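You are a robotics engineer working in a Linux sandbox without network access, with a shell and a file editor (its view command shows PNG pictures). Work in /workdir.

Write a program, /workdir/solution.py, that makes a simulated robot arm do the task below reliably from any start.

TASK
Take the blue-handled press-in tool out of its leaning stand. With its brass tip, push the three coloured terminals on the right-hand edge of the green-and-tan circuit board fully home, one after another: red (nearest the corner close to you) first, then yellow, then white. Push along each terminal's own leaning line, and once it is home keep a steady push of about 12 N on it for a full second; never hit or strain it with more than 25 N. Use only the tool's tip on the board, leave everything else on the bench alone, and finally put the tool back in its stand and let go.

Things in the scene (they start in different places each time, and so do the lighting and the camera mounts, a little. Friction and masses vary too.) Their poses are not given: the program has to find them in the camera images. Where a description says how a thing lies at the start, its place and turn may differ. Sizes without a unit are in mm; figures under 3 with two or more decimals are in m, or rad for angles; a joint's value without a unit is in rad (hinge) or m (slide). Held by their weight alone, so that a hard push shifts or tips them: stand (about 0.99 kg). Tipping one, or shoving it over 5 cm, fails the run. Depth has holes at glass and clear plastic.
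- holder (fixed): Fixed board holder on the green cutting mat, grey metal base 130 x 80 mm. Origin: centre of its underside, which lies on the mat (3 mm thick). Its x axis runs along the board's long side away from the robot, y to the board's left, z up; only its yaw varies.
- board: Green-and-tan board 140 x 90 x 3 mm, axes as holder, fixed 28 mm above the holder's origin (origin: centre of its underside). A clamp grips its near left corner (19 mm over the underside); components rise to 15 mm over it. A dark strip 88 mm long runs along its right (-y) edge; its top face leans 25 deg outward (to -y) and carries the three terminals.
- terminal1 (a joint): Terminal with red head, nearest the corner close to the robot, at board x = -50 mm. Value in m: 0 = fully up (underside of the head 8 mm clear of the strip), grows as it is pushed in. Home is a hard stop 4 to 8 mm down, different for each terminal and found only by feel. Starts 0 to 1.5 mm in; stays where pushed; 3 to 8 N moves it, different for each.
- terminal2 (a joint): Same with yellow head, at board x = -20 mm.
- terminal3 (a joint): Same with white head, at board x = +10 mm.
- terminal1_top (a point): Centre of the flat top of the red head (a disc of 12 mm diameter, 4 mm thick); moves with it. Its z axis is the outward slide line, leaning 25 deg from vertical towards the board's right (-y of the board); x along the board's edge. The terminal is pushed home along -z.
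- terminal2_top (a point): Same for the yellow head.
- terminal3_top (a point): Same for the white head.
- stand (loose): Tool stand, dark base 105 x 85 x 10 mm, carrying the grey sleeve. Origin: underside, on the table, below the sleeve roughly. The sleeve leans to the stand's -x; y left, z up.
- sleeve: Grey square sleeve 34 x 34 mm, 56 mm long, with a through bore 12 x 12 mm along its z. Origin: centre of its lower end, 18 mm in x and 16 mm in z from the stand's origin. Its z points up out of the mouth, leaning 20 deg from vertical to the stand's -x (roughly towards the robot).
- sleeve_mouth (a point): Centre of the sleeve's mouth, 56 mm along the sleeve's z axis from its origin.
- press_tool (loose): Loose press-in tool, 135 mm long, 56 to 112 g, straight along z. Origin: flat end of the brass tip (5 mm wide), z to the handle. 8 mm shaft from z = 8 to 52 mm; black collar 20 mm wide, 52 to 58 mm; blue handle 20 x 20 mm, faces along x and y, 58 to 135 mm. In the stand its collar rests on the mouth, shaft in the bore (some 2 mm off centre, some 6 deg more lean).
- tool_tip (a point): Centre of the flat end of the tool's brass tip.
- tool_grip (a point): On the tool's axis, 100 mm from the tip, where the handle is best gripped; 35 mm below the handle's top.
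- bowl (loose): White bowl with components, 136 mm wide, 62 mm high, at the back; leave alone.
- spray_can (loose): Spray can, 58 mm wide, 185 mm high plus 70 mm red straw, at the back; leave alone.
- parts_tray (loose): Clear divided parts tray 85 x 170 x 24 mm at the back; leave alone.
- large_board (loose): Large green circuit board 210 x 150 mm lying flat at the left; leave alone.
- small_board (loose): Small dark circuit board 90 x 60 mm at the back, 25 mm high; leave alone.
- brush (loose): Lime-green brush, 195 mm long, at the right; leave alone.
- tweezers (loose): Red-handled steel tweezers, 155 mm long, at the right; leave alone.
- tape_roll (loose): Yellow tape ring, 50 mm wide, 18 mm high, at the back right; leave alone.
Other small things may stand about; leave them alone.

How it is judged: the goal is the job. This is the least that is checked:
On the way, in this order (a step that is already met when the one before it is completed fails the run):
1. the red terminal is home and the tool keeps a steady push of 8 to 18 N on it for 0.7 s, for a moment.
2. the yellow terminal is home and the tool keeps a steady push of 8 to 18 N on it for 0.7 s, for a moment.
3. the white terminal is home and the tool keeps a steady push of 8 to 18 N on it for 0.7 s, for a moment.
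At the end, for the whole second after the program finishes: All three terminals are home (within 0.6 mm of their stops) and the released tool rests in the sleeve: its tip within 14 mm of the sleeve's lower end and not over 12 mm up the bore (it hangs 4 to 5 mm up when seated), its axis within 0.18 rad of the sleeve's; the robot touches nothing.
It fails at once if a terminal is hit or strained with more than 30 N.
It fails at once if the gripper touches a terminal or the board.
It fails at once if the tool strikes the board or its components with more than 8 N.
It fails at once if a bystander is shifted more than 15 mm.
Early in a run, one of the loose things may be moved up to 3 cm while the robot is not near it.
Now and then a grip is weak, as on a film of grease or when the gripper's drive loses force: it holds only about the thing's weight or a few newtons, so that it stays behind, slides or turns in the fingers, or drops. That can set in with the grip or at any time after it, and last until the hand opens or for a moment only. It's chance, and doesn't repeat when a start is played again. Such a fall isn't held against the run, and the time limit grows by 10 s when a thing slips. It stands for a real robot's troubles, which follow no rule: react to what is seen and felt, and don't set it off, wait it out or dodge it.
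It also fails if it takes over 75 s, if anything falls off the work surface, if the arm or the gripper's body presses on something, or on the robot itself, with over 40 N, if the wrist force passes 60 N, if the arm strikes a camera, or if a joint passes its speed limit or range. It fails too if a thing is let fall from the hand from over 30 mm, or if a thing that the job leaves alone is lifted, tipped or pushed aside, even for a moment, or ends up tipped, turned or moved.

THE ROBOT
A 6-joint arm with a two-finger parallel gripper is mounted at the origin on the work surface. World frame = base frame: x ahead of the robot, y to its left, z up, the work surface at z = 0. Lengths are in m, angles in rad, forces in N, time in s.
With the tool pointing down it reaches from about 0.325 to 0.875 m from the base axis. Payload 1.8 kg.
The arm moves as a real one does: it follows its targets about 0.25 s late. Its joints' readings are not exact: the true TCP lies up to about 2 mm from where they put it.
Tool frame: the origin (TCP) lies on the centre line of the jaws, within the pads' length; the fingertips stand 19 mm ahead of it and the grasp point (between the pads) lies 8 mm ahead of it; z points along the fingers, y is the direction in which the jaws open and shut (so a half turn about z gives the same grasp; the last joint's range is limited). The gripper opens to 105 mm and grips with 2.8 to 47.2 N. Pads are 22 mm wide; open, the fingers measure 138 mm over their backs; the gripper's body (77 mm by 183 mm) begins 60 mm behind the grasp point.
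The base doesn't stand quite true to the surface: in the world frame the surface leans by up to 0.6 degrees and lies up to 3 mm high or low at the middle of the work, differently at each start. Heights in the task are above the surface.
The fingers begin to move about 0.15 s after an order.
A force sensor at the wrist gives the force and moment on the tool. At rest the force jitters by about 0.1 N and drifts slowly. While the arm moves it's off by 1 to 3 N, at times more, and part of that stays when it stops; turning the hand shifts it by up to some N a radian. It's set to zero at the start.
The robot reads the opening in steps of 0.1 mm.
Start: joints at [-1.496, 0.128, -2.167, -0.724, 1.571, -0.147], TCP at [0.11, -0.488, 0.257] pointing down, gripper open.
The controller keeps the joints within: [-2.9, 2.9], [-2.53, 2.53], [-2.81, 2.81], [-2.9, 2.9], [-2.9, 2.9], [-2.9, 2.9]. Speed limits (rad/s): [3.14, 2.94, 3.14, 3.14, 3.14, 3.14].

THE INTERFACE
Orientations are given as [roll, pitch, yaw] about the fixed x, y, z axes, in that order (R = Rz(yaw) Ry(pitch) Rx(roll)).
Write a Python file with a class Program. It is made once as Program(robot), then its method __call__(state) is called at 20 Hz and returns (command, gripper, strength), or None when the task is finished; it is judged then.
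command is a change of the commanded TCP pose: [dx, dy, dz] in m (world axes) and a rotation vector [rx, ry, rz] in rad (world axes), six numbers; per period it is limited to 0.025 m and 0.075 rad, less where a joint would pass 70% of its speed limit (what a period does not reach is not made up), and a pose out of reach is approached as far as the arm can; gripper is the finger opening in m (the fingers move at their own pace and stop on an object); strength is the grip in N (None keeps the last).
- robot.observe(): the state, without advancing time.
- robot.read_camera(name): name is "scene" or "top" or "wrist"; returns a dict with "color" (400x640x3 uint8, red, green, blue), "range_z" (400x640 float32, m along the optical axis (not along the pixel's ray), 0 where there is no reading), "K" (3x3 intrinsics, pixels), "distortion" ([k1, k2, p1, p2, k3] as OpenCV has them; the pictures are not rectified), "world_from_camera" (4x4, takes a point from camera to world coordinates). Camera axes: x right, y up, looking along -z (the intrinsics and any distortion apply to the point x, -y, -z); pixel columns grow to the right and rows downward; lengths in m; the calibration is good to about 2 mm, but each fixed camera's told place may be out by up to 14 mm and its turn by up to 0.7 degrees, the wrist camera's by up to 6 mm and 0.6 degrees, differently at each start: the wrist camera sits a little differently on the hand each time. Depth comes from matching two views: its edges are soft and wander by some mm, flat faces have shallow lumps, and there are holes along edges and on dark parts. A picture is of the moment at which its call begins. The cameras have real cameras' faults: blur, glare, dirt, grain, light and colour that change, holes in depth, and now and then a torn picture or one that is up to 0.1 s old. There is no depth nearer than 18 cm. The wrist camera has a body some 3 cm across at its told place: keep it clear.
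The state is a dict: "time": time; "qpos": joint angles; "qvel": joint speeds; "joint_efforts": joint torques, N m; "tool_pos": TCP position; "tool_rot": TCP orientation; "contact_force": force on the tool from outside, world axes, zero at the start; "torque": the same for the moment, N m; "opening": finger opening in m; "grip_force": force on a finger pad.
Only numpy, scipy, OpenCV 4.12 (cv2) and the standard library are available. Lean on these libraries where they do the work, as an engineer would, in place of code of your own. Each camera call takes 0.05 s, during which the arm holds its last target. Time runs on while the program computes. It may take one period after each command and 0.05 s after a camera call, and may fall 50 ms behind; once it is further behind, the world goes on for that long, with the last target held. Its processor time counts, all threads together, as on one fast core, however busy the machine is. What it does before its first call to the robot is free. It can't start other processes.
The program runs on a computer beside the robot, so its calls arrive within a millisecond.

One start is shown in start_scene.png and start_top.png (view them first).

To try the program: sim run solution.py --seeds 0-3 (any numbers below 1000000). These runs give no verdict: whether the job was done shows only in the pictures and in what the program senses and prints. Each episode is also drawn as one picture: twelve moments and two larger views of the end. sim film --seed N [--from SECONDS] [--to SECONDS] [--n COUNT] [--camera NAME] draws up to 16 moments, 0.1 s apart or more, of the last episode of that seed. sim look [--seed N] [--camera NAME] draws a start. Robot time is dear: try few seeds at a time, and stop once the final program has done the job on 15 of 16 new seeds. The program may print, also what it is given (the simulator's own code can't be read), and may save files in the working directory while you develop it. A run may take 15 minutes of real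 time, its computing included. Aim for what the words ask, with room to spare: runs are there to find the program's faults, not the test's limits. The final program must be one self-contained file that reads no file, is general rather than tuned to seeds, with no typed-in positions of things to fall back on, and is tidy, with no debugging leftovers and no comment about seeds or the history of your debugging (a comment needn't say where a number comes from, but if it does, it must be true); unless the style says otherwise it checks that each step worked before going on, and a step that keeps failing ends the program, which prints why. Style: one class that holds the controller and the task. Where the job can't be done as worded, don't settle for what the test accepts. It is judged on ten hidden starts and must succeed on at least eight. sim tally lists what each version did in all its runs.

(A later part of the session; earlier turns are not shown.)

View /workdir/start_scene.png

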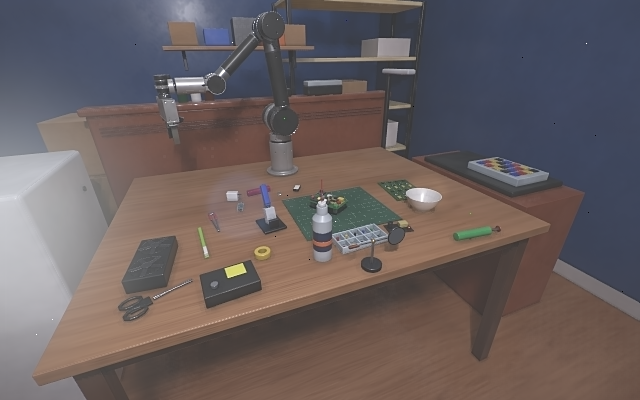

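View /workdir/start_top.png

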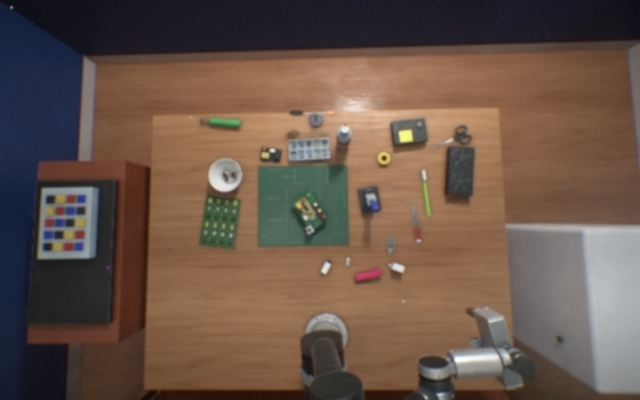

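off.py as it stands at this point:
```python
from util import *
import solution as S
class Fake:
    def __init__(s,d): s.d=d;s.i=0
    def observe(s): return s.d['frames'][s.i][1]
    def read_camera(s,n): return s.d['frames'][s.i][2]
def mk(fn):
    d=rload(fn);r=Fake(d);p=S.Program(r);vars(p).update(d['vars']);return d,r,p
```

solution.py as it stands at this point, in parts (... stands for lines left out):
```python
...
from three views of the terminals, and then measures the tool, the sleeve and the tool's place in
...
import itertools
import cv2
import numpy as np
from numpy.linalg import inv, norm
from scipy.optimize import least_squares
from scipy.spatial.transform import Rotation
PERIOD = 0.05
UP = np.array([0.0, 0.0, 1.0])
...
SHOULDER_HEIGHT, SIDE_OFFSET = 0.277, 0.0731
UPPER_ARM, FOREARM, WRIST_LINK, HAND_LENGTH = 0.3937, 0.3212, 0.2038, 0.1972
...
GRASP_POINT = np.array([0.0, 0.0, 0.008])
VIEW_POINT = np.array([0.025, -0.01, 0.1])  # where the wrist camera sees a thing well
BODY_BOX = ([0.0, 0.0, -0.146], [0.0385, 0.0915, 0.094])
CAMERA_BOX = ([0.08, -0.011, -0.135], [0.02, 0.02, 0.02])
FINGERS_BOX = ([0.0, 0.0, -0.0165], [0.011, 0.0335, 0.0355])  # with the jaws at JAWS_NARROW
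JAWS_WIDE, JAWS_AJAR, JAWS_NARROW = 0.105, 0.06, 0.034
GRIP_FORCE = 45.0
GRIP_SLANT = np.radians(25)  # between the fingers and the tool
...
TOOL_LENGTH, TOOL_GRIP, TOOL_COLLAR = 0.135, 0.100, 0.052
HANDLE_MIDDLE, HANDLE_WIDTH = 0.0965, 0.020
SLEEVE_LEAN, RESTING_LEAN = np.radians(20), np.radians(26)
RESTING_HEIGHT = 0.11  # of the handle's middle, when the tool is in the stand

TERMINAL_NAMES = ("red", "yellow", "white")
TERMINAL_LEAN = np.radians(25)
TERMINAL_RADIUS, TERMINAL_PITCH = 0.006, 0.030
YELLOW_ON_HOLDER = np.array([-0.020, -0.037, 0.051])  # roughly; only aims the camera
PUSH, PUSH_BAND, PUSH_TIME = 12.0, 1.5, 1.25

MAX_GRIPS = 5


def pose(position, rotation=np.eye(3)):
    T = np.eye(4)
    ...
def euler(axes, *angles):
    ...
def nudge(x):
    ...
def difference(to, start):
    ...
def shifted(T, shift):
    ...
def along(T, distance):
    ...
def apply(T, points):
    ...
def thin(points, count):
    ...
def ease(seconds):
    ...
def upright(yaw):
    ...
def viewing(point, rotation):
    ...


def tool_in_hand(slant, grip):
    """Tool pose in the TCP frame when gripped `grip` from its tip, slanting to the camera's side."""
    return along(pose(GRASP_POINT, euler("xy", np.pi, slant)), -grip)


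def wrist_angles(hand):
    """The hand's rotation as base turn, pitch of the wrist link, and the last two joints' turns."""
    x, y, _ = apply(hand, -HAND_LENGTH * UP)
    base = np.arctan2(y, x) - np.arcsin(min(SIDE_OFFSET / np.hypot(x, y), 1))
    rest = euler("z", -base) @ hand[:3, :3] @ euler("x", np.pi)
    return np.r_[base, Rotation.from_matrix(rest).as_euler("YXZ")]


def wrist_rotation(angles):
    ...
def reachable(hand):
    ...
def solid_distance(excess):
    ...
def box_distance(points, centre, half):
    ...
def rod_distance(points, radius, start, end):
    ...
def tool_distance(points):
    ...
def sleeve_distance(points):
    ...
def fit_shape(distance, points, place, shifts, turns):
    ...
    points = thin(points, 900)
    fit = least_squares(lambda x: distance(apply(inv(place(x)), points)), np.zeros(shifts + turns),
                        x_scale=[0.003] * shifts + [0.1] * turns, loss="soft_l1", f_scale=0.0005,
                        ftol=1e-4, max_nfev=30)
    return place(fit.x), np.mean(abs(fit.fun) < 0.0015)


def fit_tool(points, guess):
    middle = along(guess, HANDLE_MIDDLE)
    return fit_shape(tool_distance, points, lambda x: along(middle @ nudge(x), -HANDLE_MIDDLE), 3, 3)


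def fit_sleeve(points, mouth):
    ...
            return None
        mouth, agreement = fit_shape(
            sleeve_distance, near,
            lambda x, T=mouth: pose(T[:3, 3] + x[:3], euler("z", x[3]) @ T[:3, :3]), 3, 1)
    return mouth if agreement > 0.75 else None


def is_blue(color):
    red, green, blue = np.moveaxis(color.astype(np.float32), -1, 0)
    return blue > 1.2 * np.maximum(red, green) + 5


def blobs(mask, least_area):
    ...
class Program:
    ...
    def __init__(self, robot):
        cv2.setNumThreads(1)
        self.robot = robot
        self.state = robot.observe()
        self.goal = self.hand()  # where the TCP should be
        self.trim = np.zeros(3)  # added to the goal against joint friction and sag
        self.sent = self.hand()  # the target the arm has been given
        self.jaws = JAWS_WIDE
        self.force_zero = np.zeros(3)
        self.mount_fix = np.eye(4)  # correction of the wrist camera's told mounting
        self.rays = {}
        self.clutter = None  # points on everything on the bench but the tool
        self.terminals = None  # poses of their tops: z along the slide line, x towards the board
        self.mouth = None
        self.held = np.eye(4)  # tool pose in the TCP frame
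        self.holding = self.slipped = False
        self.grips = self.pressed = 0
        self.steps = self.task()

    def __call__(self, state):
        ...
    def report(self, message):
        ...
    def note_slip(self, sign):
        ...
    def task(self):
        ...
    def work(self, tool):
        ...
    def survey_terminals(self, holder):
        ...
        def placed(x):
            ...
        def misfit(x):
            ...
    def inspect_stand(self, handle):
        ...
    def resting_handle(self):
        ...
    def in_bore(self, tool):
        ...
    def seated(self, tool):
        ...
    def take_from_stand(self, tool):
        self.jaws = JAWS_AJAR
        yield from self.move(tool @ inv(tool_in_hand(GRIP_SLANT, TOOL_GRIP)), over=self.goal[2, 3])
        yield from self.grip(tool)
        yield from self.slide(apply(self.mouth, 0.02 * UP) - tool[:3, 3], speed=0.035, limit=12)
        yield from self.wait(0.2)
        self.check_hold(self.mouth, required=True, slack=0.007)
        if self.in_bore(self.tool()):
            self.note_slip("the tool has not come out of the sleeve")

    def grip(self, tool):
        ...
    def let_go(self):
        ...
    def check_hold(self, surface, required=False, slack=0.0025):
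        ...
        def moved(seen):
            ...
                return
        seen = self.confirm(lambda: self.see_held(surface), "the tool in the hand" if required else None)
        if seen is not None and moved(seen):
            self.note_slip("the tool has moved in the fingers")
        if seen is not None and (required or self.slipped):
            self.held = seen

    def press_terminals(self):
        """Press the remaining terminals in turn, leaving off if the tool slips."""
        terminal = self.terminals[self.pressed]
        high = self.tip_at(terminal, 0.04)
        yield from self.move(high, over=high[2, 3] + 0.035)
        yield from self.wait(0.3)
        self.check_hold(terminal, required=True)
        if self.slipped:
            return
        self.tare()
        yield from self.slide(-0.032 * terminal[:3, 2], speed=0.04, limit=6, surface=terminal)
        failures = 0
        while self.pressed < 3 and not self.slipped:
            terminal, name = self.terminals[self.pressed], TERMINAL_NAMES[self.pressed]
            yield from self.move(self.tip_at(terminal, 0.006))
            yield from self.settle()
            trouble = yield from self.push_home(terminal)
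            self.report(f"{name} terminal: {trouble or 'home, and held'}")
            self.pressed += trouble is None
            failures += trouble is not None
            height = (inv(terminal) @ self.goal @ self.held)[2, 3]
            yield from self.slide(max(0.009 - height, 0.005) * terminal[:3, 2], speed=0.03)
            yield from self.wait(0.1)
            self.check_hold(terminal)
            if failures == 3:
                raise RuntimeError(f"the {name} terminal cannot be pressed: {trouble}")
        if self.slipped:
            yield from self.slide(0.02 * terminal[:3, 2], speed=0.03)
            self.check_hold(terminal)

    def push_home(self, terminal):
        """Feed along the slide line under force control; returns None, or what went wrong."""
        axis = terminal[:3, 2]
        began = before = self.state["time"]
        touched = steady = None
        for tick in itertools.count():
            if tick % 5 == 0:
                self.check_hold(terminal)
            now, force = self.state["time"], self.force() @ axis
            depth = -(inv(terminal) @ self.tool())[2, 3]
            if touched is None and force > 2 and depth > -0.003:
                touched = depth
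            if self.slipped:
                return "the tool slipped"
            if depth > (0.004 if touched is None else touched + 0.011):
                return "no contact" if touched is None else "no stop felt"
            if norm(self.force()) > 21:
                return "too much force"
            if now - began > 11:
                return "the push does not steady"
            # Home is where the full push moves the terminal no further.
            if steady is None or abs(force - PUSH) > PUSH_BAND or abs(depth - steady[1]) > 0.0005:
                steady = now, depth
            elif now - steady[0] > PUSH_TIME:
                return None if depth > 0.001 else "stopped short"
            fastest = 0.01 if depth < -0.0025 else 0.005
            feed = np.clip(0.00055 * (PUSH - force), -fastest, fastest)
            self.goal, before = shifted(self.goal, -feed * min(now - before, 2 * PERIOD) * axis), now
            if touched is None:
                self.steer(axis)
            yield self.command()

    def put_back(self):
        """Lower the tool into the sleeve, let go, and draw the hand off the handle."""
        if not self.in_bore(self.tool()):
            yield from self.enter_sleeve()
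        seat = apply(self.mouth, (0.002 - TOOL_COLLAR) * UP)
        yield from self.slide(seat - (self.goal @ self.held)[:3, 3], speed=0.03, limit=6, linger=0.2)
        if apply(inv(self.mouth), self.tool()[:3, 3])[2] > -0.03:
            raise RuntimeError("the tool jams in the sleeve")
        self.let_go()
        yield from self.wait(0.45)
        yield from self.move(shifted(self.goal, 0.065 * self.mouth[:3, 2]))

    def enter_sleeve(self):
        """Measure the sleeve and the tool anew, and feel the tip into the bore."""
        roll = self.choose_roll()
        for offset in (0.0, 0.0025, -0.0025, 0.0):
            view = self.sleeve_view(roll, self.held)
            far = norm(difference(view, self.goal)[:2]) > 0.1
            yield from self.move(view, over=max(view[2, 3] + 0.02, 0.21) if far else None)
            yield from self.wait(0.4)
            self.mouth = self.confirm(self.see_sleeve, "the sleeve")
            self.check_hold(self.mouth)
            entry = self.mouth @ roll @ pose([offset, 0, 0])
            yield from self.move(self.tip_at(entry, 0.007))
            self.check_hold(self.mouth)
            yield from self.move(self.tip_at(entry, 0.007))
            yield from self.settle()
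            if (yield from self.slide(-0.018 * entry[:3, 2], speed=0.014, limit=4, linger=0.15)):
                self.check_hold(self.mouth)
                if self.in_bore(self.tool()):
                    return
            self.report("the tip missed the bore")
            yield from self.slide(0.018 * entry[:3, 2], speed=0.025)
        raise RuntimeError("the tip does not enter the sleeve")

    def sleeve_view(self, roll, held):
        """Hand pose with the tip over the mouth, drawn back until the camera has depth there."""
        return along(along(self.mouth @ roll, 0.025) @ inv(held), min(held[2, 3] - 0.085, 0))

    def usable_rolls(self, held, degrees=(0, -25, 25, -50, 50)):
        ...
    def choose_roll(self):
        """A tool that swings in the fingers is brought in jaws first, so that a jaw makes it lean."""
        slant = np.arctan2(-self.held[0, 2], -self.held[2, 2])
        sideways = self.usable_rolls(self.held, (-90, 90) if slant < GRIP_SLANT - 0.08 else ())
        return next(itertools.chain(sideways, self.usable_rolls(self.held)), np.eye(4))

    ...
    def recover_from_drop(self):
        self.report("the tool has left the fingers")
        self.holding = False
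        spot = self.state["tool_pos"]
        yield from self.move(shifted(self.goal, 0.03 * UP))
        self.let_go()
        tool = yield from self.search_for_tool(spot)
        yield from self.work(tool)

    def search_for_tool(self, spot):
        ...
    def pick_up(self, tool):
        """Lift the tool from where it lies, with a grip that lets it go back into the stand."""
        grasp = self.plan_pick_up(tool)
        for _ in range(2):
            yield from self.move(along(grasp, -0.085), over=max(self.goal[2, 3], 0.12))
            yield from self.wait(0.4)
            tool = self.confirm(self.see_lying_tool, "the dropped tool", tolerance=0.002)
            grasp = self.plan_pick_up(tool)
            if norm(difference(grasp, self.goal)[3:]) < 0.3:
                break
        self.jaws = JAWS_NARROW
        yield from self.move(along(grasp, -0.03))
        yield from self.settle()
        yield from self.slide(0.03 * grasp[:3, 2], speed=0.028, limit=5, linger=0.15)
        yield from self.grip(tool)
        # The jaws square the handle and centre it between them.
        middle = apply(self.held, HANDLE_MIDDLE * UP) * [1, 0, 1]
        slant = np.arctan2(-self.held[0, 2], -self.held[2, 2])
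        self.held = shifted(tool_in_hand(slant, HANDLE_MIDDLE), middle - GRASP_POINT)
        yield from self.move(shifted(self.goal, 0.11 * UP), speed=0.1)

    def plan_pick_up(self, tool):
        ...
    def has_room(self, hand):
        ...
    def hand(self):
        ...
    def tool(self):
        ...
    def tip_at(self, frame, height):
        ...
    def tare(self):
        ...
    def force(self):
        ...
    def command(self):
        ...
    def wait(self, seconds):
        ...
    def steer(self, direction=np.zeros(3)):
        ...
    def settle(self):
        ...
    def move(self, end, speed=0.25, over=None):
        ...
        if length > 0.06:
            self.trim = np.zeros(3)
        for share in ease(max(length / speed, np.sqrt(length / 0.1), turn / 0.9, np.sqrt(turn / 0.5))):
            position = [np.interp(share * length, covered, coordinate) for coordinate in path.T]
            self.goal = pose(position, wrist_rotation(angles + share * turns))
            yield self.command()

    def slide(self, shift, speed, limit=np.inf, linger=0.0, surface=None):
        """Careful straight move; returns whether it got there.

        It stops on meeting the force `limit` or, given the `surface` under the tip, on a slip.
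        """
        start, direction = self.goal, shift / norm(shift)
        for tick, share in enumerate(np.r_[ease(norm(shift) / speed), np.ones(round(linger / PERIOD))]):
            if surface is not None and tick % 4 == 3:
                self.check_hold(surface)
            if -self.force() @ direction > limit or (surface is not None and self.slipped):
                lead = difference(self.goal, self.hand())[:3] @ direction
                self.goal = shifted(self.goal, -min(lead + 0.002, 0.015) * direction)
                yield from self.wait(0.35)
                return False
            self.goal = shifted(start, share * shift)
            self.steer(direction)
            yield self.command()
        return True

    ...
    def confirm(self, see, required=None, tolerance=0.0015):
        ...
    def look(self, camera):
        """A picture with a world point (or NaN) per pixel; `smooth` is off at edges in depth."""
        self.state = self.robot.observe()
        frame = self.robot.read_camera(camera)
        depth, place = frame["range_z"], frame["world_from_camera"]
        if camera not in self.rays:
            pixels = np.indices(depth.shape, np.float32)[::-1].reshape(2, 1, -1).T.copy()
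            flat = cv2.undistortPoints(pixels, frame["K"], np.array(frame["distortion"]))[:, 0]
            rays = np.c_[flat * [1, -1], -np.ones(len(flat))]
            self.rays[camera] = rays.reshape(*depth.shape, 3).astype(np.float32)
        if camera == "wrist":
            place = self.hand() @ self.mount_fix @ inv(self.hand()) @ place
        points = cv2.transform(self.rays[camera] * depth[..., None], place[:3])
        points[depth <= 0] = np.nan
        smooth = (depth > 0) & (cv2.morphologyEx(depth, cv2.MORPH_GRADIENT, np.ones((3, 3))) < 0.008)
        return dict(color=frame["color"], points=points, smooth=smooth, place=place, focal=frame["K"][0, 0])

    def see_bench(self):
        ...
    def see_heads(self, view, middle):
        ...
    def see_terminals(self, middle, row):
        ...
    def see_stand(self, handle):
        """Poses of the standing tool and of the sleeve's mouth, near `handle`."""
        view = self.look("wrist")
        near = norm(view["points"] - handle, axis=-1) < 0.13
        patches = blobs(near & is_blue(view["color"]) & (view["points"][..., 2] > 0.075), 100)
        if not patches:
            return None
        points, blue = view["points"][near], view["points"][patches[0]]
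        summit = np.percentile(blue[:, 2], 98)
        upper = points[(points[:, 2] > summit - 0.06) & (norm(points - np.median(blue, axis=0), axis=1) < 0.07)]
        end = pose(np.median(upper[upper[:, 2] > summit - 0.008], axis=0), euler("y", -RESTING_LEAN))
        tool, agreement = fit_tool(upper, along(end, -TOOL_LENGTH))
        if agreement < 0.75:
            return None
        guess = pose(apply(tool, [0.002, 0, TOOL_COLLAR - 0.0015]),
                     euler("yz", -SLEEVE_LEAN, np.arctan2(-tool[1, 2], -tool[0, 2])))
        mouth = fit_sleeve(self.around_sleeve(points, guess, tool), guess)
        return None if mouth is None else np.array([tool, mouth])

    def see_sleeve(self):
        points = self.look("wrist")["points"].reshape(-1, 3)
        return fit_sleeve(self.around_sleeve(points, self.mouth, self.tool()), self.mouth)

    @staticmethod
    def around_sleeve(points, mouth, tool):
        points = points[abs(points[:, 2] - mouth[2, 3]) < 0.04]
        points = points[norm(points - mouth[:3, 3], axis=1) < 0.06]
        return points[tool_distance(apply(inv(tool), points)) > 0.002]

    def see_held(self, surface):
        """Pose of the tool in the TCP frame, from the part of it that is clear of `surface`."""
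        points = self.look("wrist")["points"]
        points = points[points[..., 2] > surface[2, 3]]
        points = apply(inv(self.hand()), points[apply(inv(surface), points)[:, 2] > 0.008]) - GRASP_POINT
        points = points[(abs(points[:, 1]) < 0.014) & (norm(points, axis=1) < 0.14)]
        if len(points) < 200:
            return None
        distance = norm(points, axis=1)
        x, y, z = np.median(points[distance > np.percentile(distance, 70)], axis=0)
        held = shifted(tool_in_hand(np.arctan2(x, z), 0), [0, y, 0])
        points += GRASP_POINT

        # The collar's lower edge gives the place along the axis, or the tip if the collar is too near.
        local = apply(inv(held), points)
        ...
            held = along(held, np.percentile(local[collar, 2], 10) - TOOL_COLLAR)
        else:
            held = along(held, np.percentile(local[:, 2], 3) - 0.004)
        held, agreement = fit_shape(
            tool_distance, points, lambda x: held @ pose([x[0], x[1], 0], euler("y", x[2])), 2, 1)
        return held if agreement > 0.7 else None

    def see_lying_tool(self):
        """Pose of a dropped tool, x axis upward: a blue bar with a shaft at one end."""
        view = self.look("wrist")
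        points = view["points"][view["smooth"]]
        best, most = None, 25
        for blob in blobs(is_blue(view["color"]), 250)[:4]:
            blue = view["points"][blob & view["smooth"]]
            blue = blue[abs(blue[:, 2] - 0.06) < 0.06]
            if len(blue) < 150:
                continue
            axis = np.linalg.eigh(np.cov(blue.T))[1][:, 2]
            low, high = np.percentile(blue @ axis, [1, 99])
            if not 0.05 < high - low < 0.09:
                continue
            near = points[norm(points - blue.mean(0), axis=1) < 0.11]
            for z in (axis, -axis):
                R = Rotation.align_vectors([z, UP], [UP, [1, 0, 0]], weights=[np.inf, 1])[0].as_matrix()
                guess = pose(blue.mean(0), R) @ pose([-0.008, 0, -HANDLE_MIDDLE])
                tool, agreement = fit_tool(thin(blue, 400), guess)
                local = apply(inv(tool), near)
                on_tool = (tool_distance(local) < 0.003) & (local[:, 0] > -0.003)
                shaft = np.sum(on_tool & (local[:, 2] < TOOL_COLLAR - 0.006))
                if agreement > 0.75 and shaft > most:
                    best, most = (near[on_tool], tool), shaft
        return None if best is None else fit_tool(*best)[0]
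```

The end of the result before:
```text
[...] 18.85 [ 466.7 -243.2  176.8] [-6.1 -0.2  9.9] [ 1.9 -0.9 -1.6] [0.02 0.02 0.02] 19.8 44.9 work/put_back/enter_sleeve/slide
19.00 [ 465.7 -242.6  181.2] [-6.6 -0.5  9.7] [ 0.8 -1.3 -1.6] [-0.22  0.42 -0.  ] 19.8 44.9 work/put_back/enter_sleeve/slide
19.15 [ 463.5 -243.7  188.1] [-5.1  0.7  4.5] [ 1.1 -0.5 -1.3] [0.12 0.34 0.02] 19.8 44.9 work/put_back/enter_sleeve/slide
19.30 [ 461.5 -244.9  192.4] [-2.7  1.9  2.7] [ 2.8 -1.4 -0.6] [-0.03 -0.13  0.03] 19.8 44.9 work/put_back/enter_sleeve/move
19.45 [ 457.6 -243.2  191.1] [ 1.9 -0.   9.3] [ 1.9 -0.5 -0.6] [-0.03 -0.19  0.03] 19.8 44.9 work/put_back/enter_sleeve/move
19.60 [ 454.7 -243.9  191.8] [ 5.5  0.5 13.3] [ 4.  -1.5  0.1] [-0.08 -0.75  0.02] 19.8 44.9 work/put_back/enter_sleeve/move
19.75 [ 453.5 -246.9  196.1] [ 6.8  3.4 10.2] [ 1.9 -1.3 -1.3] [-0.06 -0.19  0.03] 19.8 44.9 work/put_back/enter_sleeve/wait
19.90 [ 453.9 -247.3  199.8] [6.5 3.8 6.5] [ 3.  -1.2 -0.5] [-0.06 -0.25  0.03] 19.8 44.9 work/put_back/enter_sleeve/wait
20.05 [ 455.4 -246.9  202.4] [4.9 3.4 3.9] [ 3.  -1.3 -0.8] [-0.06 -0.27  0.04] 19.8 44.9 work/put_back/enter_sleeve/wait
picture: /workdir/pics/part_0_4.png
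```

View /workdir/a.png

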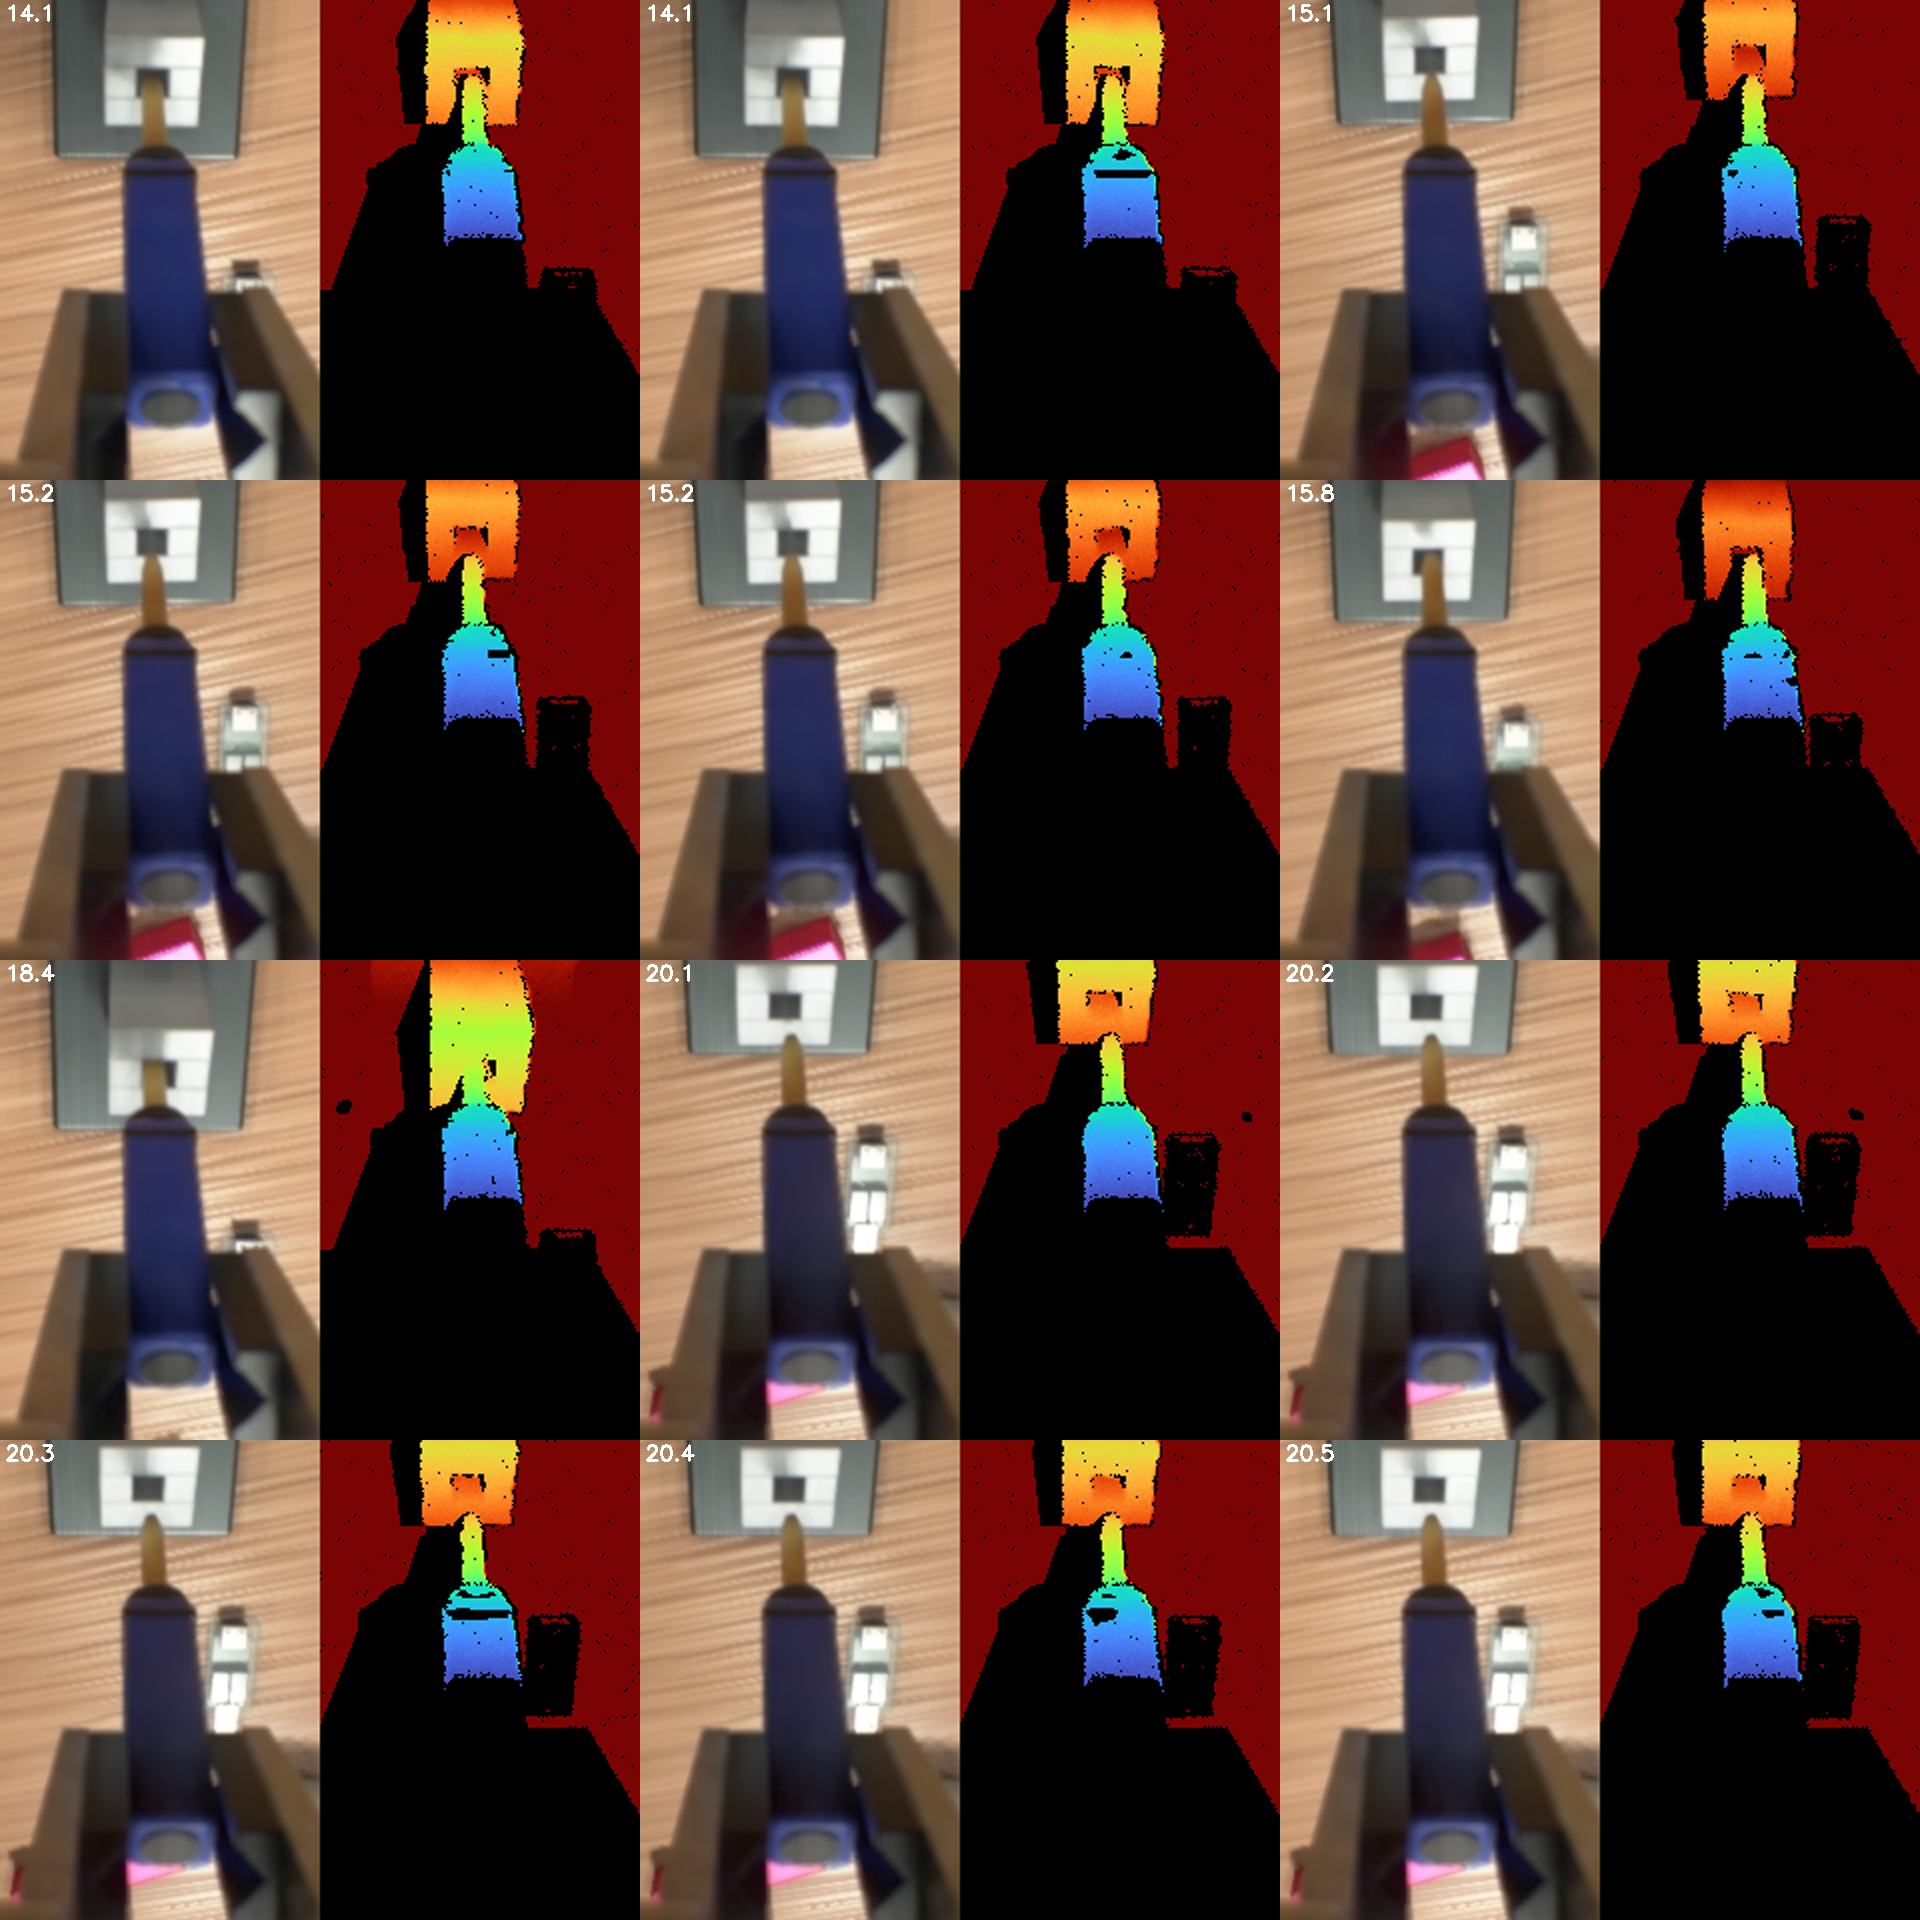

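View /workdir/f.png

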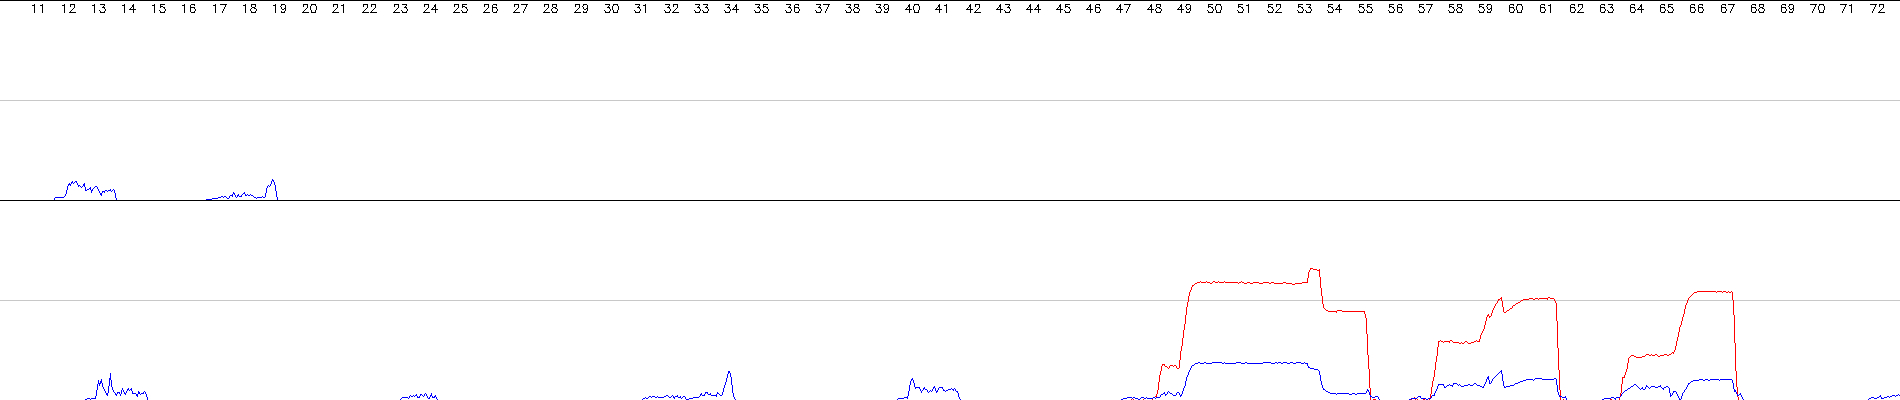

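```bash
cd /workdir; cat > o3.py <<'E'
from off import *
from solution import *
import solution
old=solution.fit_shape
def fs(*a):
    o=old(*a);print('   [fit n=%d agree %.2f]'%(len(a[1]),o[1]),end='');return o
solution.fit_shape=fs
d,r,p=mk('old/r_17979804.pkl');m=p.mouth;print(difference(m,np.eye(4)),p.held[:3,3])
for i,(n,st,f) in enumerate(d['frames']):
    r.i=i
    if st['time']<9: continue
    if st['opening']>.05: o=p.see_stand(p.resting_handle());print(difference(o[1],m));continue
    h=p.see_held(m);s=p.see_sleeve()
    print(st['time'],None if h is None else (h[:3,3],round(np.degrees(np.arctan2(-h[0,2],-h[2,2])),1),apply(inv(m)@p.hand(),h[:3,3])),None if s is None else difference(s,m)[[0,1,2,5]])
E
python3 o3.py
```

View /workdir/pics/part_0_4.png

```text
[ 0.4959 -0.2512  0.0705 -0.035  -0.3479 -0.1985] [0.0532 0.0005 0.1027]
   [fit n=2440 agree 0.98]   [fit n=1480 agree 0.96]   [fit n=1469 agree 0.96][ 0.0037 -0.0005  0.     -0.     -0.     -0.0349]
   [fit n=2461 agree 0.97]   [fit n=1478 agree 0.97]   [fit n=1465 agree 0.97][ 0.0036 -0.0003 -0.0001 -0.      0.     -0.0306]
   [fit n=1819 agree 0.80]   [fit n=2438 agree 0.92]   [fit n=2367 agree 0.96]14.05 (array([0.0461, 0.0009, 0.109 ]), np.float64(26.0), array([0.0036, 0.    , 0.0067])) [ 0.0039 -0.0001 -0.0001 -0.0176]
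   [fit n=1713 agree 0.86]   [fit n=2445 agree 0.92]   [fit n=2375 agree 0.96]14.1 (array([0.0461, 0.0006, 0.1113]), np.float64(25.2), array([0.0027, 0.0004, 0.0047])) [ 0.0038 -0.0006 -0.0002 -0.0188]
   [fit n=1839 agree 0.75]   [fit n=2461 agree 0.92]   [fit n=2388 agree 0.97]14.15 (array([0.0526, 0.0009, 0.1061]), np.float64(31.7), array([0.0105, 0.    , 0.0075])) [ 0.0039 -0.0008 -0.0001 -0.0289]
   [fit n=1888 agree 0.85]   [fit n=2441 agree 0.97]   [fit n=2419 agree 0.97]15.1 (array([0.0467, 0.0008, 0.1123]), np.float64(25.3), array([-0.0004, -0.0003,  0.0199])) [-0.      0.0003 -0.     -0.0083]
   [fit n=1894 agree 0.85]   [fit n=2391 agree 0.97]   [fit n=2367 agree 0.98]15.15 (array([0.0469, 0.0006, 0.1124]), np.float64(25.4), array([0.0003, 0.0003, 0.0199])) [0.0001 0.0004 0.     0.0018]
   [fit n=1834 agree 0.86]   [fit n=2443 agree 0.97]   [fit n=2423 agree 0.97]15.2 (array([0.047 , 0.0005, 0.1125]), np.float64(25.4), array([0.0008, 0.0007, 0.0199])) [ 0.0001  0.0004 -0.     -0.0147]
   [fit n=1892 agree 0.84]   [fit n=2417 agree 0.96]   [fit n=2395 agree 0.97]15.25 (array([0.0468, 0.0006, 0.1111]), np.float64(25.7), array([0.0017, 0.0009, 0.0214])) [-0.     -0.0001 -0.      0.0026]
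   [fit n=1885 agree 0.83]   [fit n=2439 agree 0.96]   [fit n=2417 agree 0.98]15.3 (array([0.0465, 0.0006, 0.1117]), np.float64(25.3), array([0.0015, 0.0011, 0.0212])) [ 0.      0.0001 -0.0001 -0.0065]
   [fit n=1843 agree 0.86]   [fit n=2079 agree 0.97]   [fit n=2058 agree 0.97]15.75 (array([0.0473, 0.0008, 0.1133]), np.float64(25.4), array([ 0.0089, -0.0011,  0.0191])) [-0.      0.0003 -0.0001 -0.0313]
   [fit n=1688 agree 0.75]   [fit n=2587 agree 0.95]   [fit n=2535 agree 0.98]18.3 (array([0.0536, 0.0004, 0.1025]), np.float64(33.8), array([ 0.0124,  0.0018, -0.0053])) [-0.0003 -0.0007 -0.0003 -0.0033]
   [fit n=1710 agree 0.75]   [fit n=2546 agree 0.96]   [fit n=2505 agree 0.97]18.35 (array([0.0533, 0.0004, 0.1021]), np.float64(33.8), array([ 0.0124,  0.0017, -0.005 ])) [-0.0002 -0.0001 -0.0003 -0.0004]
   [fit n=1713 agree 0.74]   [fit n=2536 agree 0.96]   [fit n=2498 agree 0.98]18.4 (array([0.0532, 0.0005, 0.1027]), np.float64(33.4), array([ 0.0121,  0.0015, -0.0055])) [-0.0003 -0.0006 -0.0002 -0.0068]
   [fit n=1901 agree 0.86]   [fit n=2955 agree 0.62]   [fit n=2607 agree 0.68]20.15 (array([0.0475, 0.0006, 0.1126]), np.float64(25.6), array([-0.0134, -0.0031,  0.0184])) None
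   [fit n=1888 agree 0.81]   [fit n=2950 agree 0.62]   [fit n=2609 agree 0.67]20.2 (array([0.0468, 0.0005, 0.1108]), np.float64(25.7), array([-0.0124, -0.0025,  0.0204])) None
   [fit n=1875 agree 0.87]   [fit n=2963 agree 0.60]   [fit n=2615 agree 0.68]20.25 (array([0.0471, 0.0004, 0.113 ]), np.float64(25.3), array([-0.0129, -0.002 ,  0.0185])) None
   [fit n=1691 agree 0.85]   [fit n=2924 agree 0.63]   [fit n=2584 agree 0.67]20.3 (array([0.047 , 0.0006, 0.1115]), np.float64(25.6), array([-0.0119, -0.0019,  0.02  ])) None
   [fit n=1782 agree 0.84]   [fit n=2935 agree 0.62]   [fit n=2596 agree 0.67]20.35 (array([0.0464, 0.0006, 0.1103]), np.float64(25.6), array([-0.0114, -0.0017,  0.0214])) None
   [fit n=1767 agree 0.84]   [fit n=2914 agree 0.62]   [fit n=2575 agree 0.68]20.4 (array([0.0469, 0.0006, 0.1117]), np.float64(25.6), array([-0.0115, -0.0016,  0.0201])) None
   [fit n=1917 agree 0.84]   [fit n=2911 agree 0.62]   [fit n=2601 agree 0.68]20.45 (array([0.047 , 0.0004, 0.1121]), np.float64(25.5), array([-0.0115, -0.0014,  0.0197])) None
   [fit n=1841 agree 0.83]   [fit n=2927 agree 0.63]   [fit n=2612 agree 0.68]20.5 (array([0.0468, 0.0005, 0.1113]), np.float64(25.5), array([-0.0111, -0.0014,  0.0205])) None
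```

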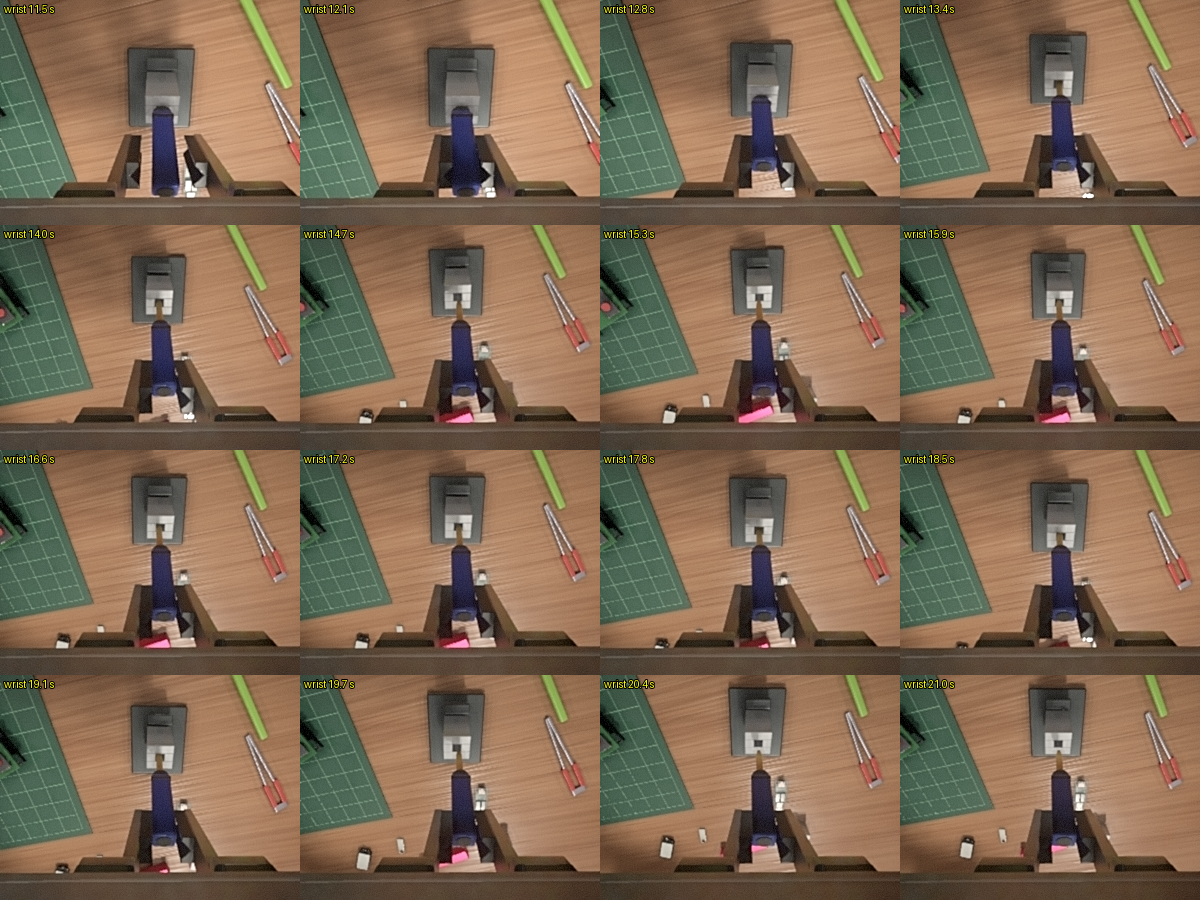

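```bash
cd /workdir; cat > ed.py <<'E'
s=open('/workdir/solution.py').read()
def rep(a,b):
    global s
    assert s.count(a)==1,(s.count(a),a)
    s=s.replace(a,b)
def between(a,b,new):
    global s
    i=s.index(a);j=s.index(b,i);s=s[:i]+new+s[j:]
def save(): open('/workdir/solution.py','w').write(s)
E
python3 - <<'E'
from ed import *
between("def fit_tool(","def is_blue",'''def best_guess(distance, points, guesses):
    """The pose, of those given, that puts the shape closest to the points."""
    points = thin(points, 150)
    local = np.vstack([apply(inv(guess), points) for guess in guesses])
    return guesses[np.minimum(abs(distance(local)), 0.006).reshape(len(guesses), -1).sum(1).argmin()]


def fit_tool(points, guess):
    middle = along(guess, HANDLE_MIDDLE)
    return fit_shape(tool_distance, points, lambda x: along(middle @ nudge(x), -HANDLE_MIDDLE), 3, 3)


def fit_sleeve(points, mouth, tool):
    """Pose of the sleeve's mouth, sought around `mouth` among the points off the tool; or None."""
    points = points[abs(points[:, 2] - mouth[2, 3] + 0.01) < 0.02]
    points = points[norm(points - mouth[:3, 3], axis=1) < 0.06]
    points = points[tool_distance(apply(inv(tool), points)) > 0.002]
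    if len(points) < 150:
        return None
    steps = np.linspace(-0.025, 0.025, 11)
    mouth = best_guess(sleeve_distance, points, [shifted(mouth, [x, y, 0]) for x in steps for y in steps])
    points = points[sleeve_distance(apply(inv(mouth), points)) < 0.007]
    if len(points) < 150:
        return None
    fitted, agreement = fit_shape(
        sleeve_distance, points, lambda x: pose(mouth[:3, 3] + x[:3], euler("z", x[3]) @ mouth[:3, :3]), 3, 1)
    return fitted if agreement > 0.75 else None


def slide_onto(points, tool):
    """The tool moved along its axis until its collar's edge or its tip just covers the points."""
    _, y, z = apply(inv(tool), points).T
    wide = np.sort(z[abs(y) > 0.006])
    return along(tool, min(np.sort(z)[8] - 0.003, wide[8] - 0.001 - TOOL_COLLAR if len(wide) > 25 else np.inf))


''')
rep("fit_sleeve(self.around_sleeve(points, guess, tool), guess)","fit_sleeve(points, guess, tool)")
between("    def see_sleeve(","    def see_lying_tool",'''    def see_sleeve(self):
        return fit_sleeve(self.look("wrist")["points"].reshape(-1, 3), self.mouth, self.tool())

    def see_held(self, surface):
        """Pose of the tool in the TCP frame, from the part of it that is clear of `surface`."""
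        view = self.look("wrist")
        points = view["points"][view["smooth"] & (view["points"][..., 2] > surface[2, 3])]
        points = apply(inv(self.hand()), points[apply(inv(surface), points)[:, 2] > 0.005])
        points = points[(abs(points[:, 1]) < 0.014) & (norm(points - GRASP_POINT, axis=1) < 0.145)]
        reach = np.sort(norm(points - GRASP_POINT, axis=1))
        if len(points) < 120 or reach[-5] - reach[5] < 0.022:
            return None
        across = [0, np.percentile(points[:, 1], [3, 97]).mean(), 0]
        guesses = [shifted(tool_in_hand(slant, 0), across) for slant in np.radians(np.arange(-12, 60, 4))]
        guess = best_guess(tool_distance, points, [slide_onto(points, T) for T in [self.held] + guesses])
        held, agreement = fit_shape(
            tool_distance, points, lambda x: guess @ pose([x[0], x[1], 0], euler("y", x[2])), 2, 1)
        return slide_onto(points, held) if agreement > 0.8 else None

''')
rep("PUSH, PUSH_BAND, PUSH_TIME = 12.0, 1.5, 1.25","PUSH, PUSH_LOW, PUSH_HIGH, PUSH_TIME = 12.2, 10.7, 14.3, 1.2")
rep("abs(force - PUSH) > PUSH_BAND or","not PUSH_LOW < force < PUSH_HIGH or")
rep("0.00055 * (PUSH","0.0005 * (PUSH")
between("        yield from self.slide(apply(self.mouth, 0.02 * UP)","    def grip(",'''        out = yield from self.slide(apply(self.mouth, 0.02 * UP) - tool[:3, 3], speed=0.035, limit=12,
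                                    unless=lambda: self.slipped)
        yield from self.wait(0.25)
        self.check_hold(self.mouth, required=out, slack=0.007)
        if not out or self.in_bore(self.tool()):
            self.note_slip("the tool has not come out of the sleeve")

''')
rep("speed=0.04, limit=6, surface=terminal)","speed=0.04, limit=6,\n                              unless=lambda: self.watch_hold(terminal))")
rep('''        for tick in itertools.count():
            if tick % 5 == 0:
                self.check_hold(terminal)
''','''        while not self.watch_hold(terminal):
''')
rep('''            if self.slipped:
                return "the tool slipped"
''','')
rep('''                self.steer(axis)
            yield self.command()
''','''                self.steer(axis)
            yield self.command()
        return "the tool slipped"
''')
rep('''    def press_terminals(self):''','''    def watch_hold(self, surface):
        """Whether the tool has slipped, with a fresh look at it a few times a second."""
        if self.state["time"] - self.last_look > 0.27:
            self.check_hold(surface)
        return self.slipped

    def press_terminals(self):''')
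rep('''        self.rays = {}
''','''        self.rays = {}  # per camera and pixel, the point at unit depth
        self.last_look = 0.0
''')
rep('''        frame = self.robot.read_camera(camera)
''','''        self.last_look = self.state["time"]
        frame = self.robot.read_camera(camera)
''')
between("    def slide(self","                lead =",'''    def slide(self, shift, speed, limit=np.inf, linger=0.0, unless=lambda: False):
        """Careful straight move; returns False if the force `limit` or `unless()` stopped it.

        `linger` keeps up the guard while the arm catches up with the end of the move.
        """
        start, direction = self.goal, shift / norm(shift)
        for share in np.r_[ease(norm(shift) / speed), np.ones(round(linger / PERIOD))]:
            if unless() or -self.force() @ direction > limit:
''')
between("        yield from self.slide(seat -","        self.let_go()",'''        yield from self.slide(seat - (self.goal @ self.held)[:3, 3], speed=0.018 if self.slipped else 0.03,
                              limit=6, linger=0.15)
''')
rep('''        return along(along(self.mouth @ roll, 0.025) @ inv(held), min(held[2, 3] - 0.085, 0))''',
'''        back = max(0.085 - held[2, 3], 0)
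        return along(along(self.mouth @ roll, 0.022 if back else 0.035) @ inv(held), -back)''')
rep("yield from self.slide(0.018 * entry[:3, 2], speed=0.025)","yield from self.slide(0.028 * entry[:3, 2], speed=0.025, linger=0.2)")
rep('''        slant = np.arctan2(-self.held[0, 2], -self.held[2, 2])
        sideways = self.usable_rolls(self.held, (-90, 90) if slant < GRIP_SLANT - 0.08 else ())''','''        swung = slant_of(self.held) < GRIP_SLANT - 0.08
        sideways = self.usable_rolls(self.held, (-90, 90) if swung else ())''')
rep('''        slant = np.arctan2(-self.held[0, 2], -self.held[2, 2])
        self.held = shifted(tool_in_hand(slant, ''','''        self.held = shifted(tool_in_hand(slant_of(self.held), ''')
rep('''def wrist_angles(''','''def slant_of(held):
    return np.arctan2(-held[0, 2], -held[2, 2])


def wrist_angles(''')
save()
E
python3 o3.py; cp data/r_18079755* old/
cat > o4.py <<'E'
from off import *
from solution import *
import sys,time
for fn in sys.argv[1:]:
    d,r,p=mk(fn);O=[];none=0;t0=time.process_time()
    if isinstance(p.terminals,np.ndarray): p.terminals=[pose(t,euler("yz", -TERMINAL_LEAN, p.inward)) for t in p.terminals]
    for i,(n,st,f) in enumerate(d['frames']):
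        r.i=i
        if n!='wrist' or st['opening']>.025: continue
        h=p.see_held(p.mouth if norm(st['tool_pos'][:2]-p.mouth[:2,3])<.09 else p.terminals[1])
        if h is None: none+=1;print('none at',st['time'])
        else: O.append(np.r_[h[:3,3]*1e3,np.degrees(slant_of(h))])
    O=np.array(O);m=np.median(O,0);print(fn,len(O),none,m,np.sort(norm((O-m)[:,:3],axis=1))[-5:],'cpu',round((time.process_time()-t0)/len(O),3))
E
OPENBLAS_NUM_THREADS=1 python3 o4.py old/r_18079755.pkl
```

```text
[ 0.4959 -0.2512  0.0705 -0.035  -0.3479 -0.1985] [0.0532 0.0005 0.1027]
   [fit n=2440 agree 0.98]   [fit n=1573 agree 0.97][ 0.0037 -0.0001  0.     -0.      0.     -0.0359]
   [fit n=2461 agree 0.97]   [fit n=1569 agree 0.98][ 0.0037  0.0001 -0.0001 -0.      0.     -0.034 ]
   [fit n=1404 agree 0.94]   [fit n=2503 agree 0.95]14.05 (array([0.0475, 0.001 , 0.1147]), np.float64(25.1), array([ 0.0031, -0.0001,  0.0009])) [ 0.0039  0.     -0.0001 -0.0189]
   [fit n=1276 agree 0.84]   [fit n=2505 agree 0.95]14.1 (array([ 0.0544, -0.0017,  0.1108]), np.float64(31.0), array([0.0107, 0.0027, 0.0024])) [ 0.0038 -0.0006 -0.0001 -0.0251]
   [fit n=1432 agree 0.98]   [fit n=2518 agree 0.95]14.15 (array([0.0472, 0.0006, 0.1146]), np.float64(24.8), array([0.0026, 0.0005, 0.0013])) [ 0.0039 -0.0003 -0.0001 -0.0346]
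   [fit n=1397 agree 0.96]   [fit n=2545 agree 0.97]15.1 (array([0.0475, 0.0009, 0.1151]), np.float64(24.9), array([-0.0009, -0.0004,  0.0171])) [-0.0001 -0.0001 -0.     -0.0046]
   [fit n=1457 agree 0.97]   [fit n=2460 agree 0.97]15.15 (array([0.0479, 0.0008, 0.1158]), np.float64(25.0), array([-0.0003,  0.    ,  0.0165])) [ 0.0001  0.0004 -0.     -0.0028]
   [fit n=1349 agree 0.98]   [fit n=2554 agree 0.98]15.2 (array([0.0481, 0.0007, 0.1159]), np.float64(25.0), array([0.0003, 0.0005, 0.0163])) [-0.     -0.     -0.     -0.0209]
   [fit n=1421 agree 0.97]   [fit n=2522 agree 0.97]15.25 (array([0.0478, 0.0009, 0.1148]), np.float64(25.2), array([0.0009, 0.0006, 0.0176])) [-0.     -0.      0.0001  0.0042]
   [fit n=1407 agree 0.97]   [fit n=2559 agree 0.97]15.3 (array([0.0482, 0.001 , 0.1157]), np.float64(25.2), array([0.0012, 0.0007, 0.0168])) [-0.     0.    -0.    -0.017]
   [fit n=1329 agree 1.00]   [fit n=2180 agree 0.97]15.75 (array([0.0483, 0.001 , 0.1164]), np.float64(25.0), array([ 0.0084, -0.0013,  0.0159])) [-0.0002 -0.0002 -0.0001 -0.0257]
   [fit n=1286 agree 0.82]   [fit n=2708 agree 0.97]18.3 (array([ 0.0558, -0.0015,  0.1104]), np.float64(32.3), array([ 0.0111,  0.0036, -0.0133])) [-0.0002 -0.0003 -0.0003 -0.0039]
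   [fit n=1356 agree 0.81]   [fit n=2679 agree 0.97]18.35 (array([0.0575, 0.0015, 0.1123]), np.float64(32.5), array([ 0.0118,  0.0007, -0.016 ])) [-0.0003 -0.0003 -0.0003 -0.007 ]
   [fit n=1347 agree 0.96]   [fit n=2669 agree 0.96]18.4 (array([0.0474, 0.0009, 0.1153]), np.float64(24.7), array([ 0.0015,  0.0011, -0.0145])) [-0.0002  0.0001 -0.0003 -0.0095]
   [fit n=1455 agree 0.97]   [fit n=3033 agree 0.98]20.15 (array([0.0485, 0.0007, 0.1153]), np.float64(25.5), array([-0.014 , -0.0032,  0.0155])) [-0.0075  0.0015  0.0001  0.0044]
   [fit n=1427 agree 0.98]   [fit n=3004 agree 0.99]20.2 (array([0.0488, 0.0009, 0.1161]), np.float64(25.4), array([-0.0136, -0.0029,  0.0149])) [-0.0075  0.0013  0.0001  0.0048]
   [fit n=1431 agree 0.99]   [fit n=3025 agree 0.98]20.25 (array([0.0486, 0.0007, 0.1165]), np.float64(25.1), array([-0.0136, -0.0023,  0.0149])) [-0.0077  0.0009  0.0003 -0.0063]
   [fit n=1141 agree 0.98]   [fit n=2991 agree 0.99]20.3 (array([0.0483, 0.0007, 0.1155]), np.float64(25.3), array([-0.0129, -0.002 ,  0.0159])) [-0.0076  0.0008  0.0001  0.0011]
   [fit n=1263 agree 1.00]   [fit n=3005 agree 0.98]20.35 (array([0.0483, 0.0009, 0.1154]), np.float64(25.3), array([-0.0126, -0.002 ,  0.0161])) [-0.0076  0.0015  0.0001 -0.0083]
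   [fit n=1244 agree 0.83]   [fit n=2975 agree 0.98]20.4 (array([ 0.0563, -0.0018,  0.1132]), np.float64(31.2), array([-0.0045,  0.0008,  0.0136])) [-0.0075  0.0014  0.0001 -0.0056]
   [fit n=1456 agree 0.97]   [fit n=2974 agree 0.99]20.45 (array([0.0484, 0.0008, 0.1158]), np.float64(25.2), array([-0.0124, -0.0017,  0.0159])) [-0.0076  0.0007  0.     -0.0162]
   [fit n=1325 agree 0.98]   [fit n=2995 agree 0.99]20.5 (array([0.0483, 0.0008, 0.1157]), np.float64(25.2), array([-0.0123, -0.0017,  0.016 ])) [-0.0075  0.0014  0.     -0.0048]
none at 49.2583
none at 50.4583
none at 51.9583
none at 52.2583
none at 52.5583
none at 53.1583
none at 54.6583
none at 54.9583
none at 55.5083
none at 59.7083
none at 60.6083
old/r_18079755.pkl 68 11 [40.9657  0.4893 95.3771 24.8235] [35.5182 35.5539 35.6124 35.7669 38.4116] cpu 0.026
```

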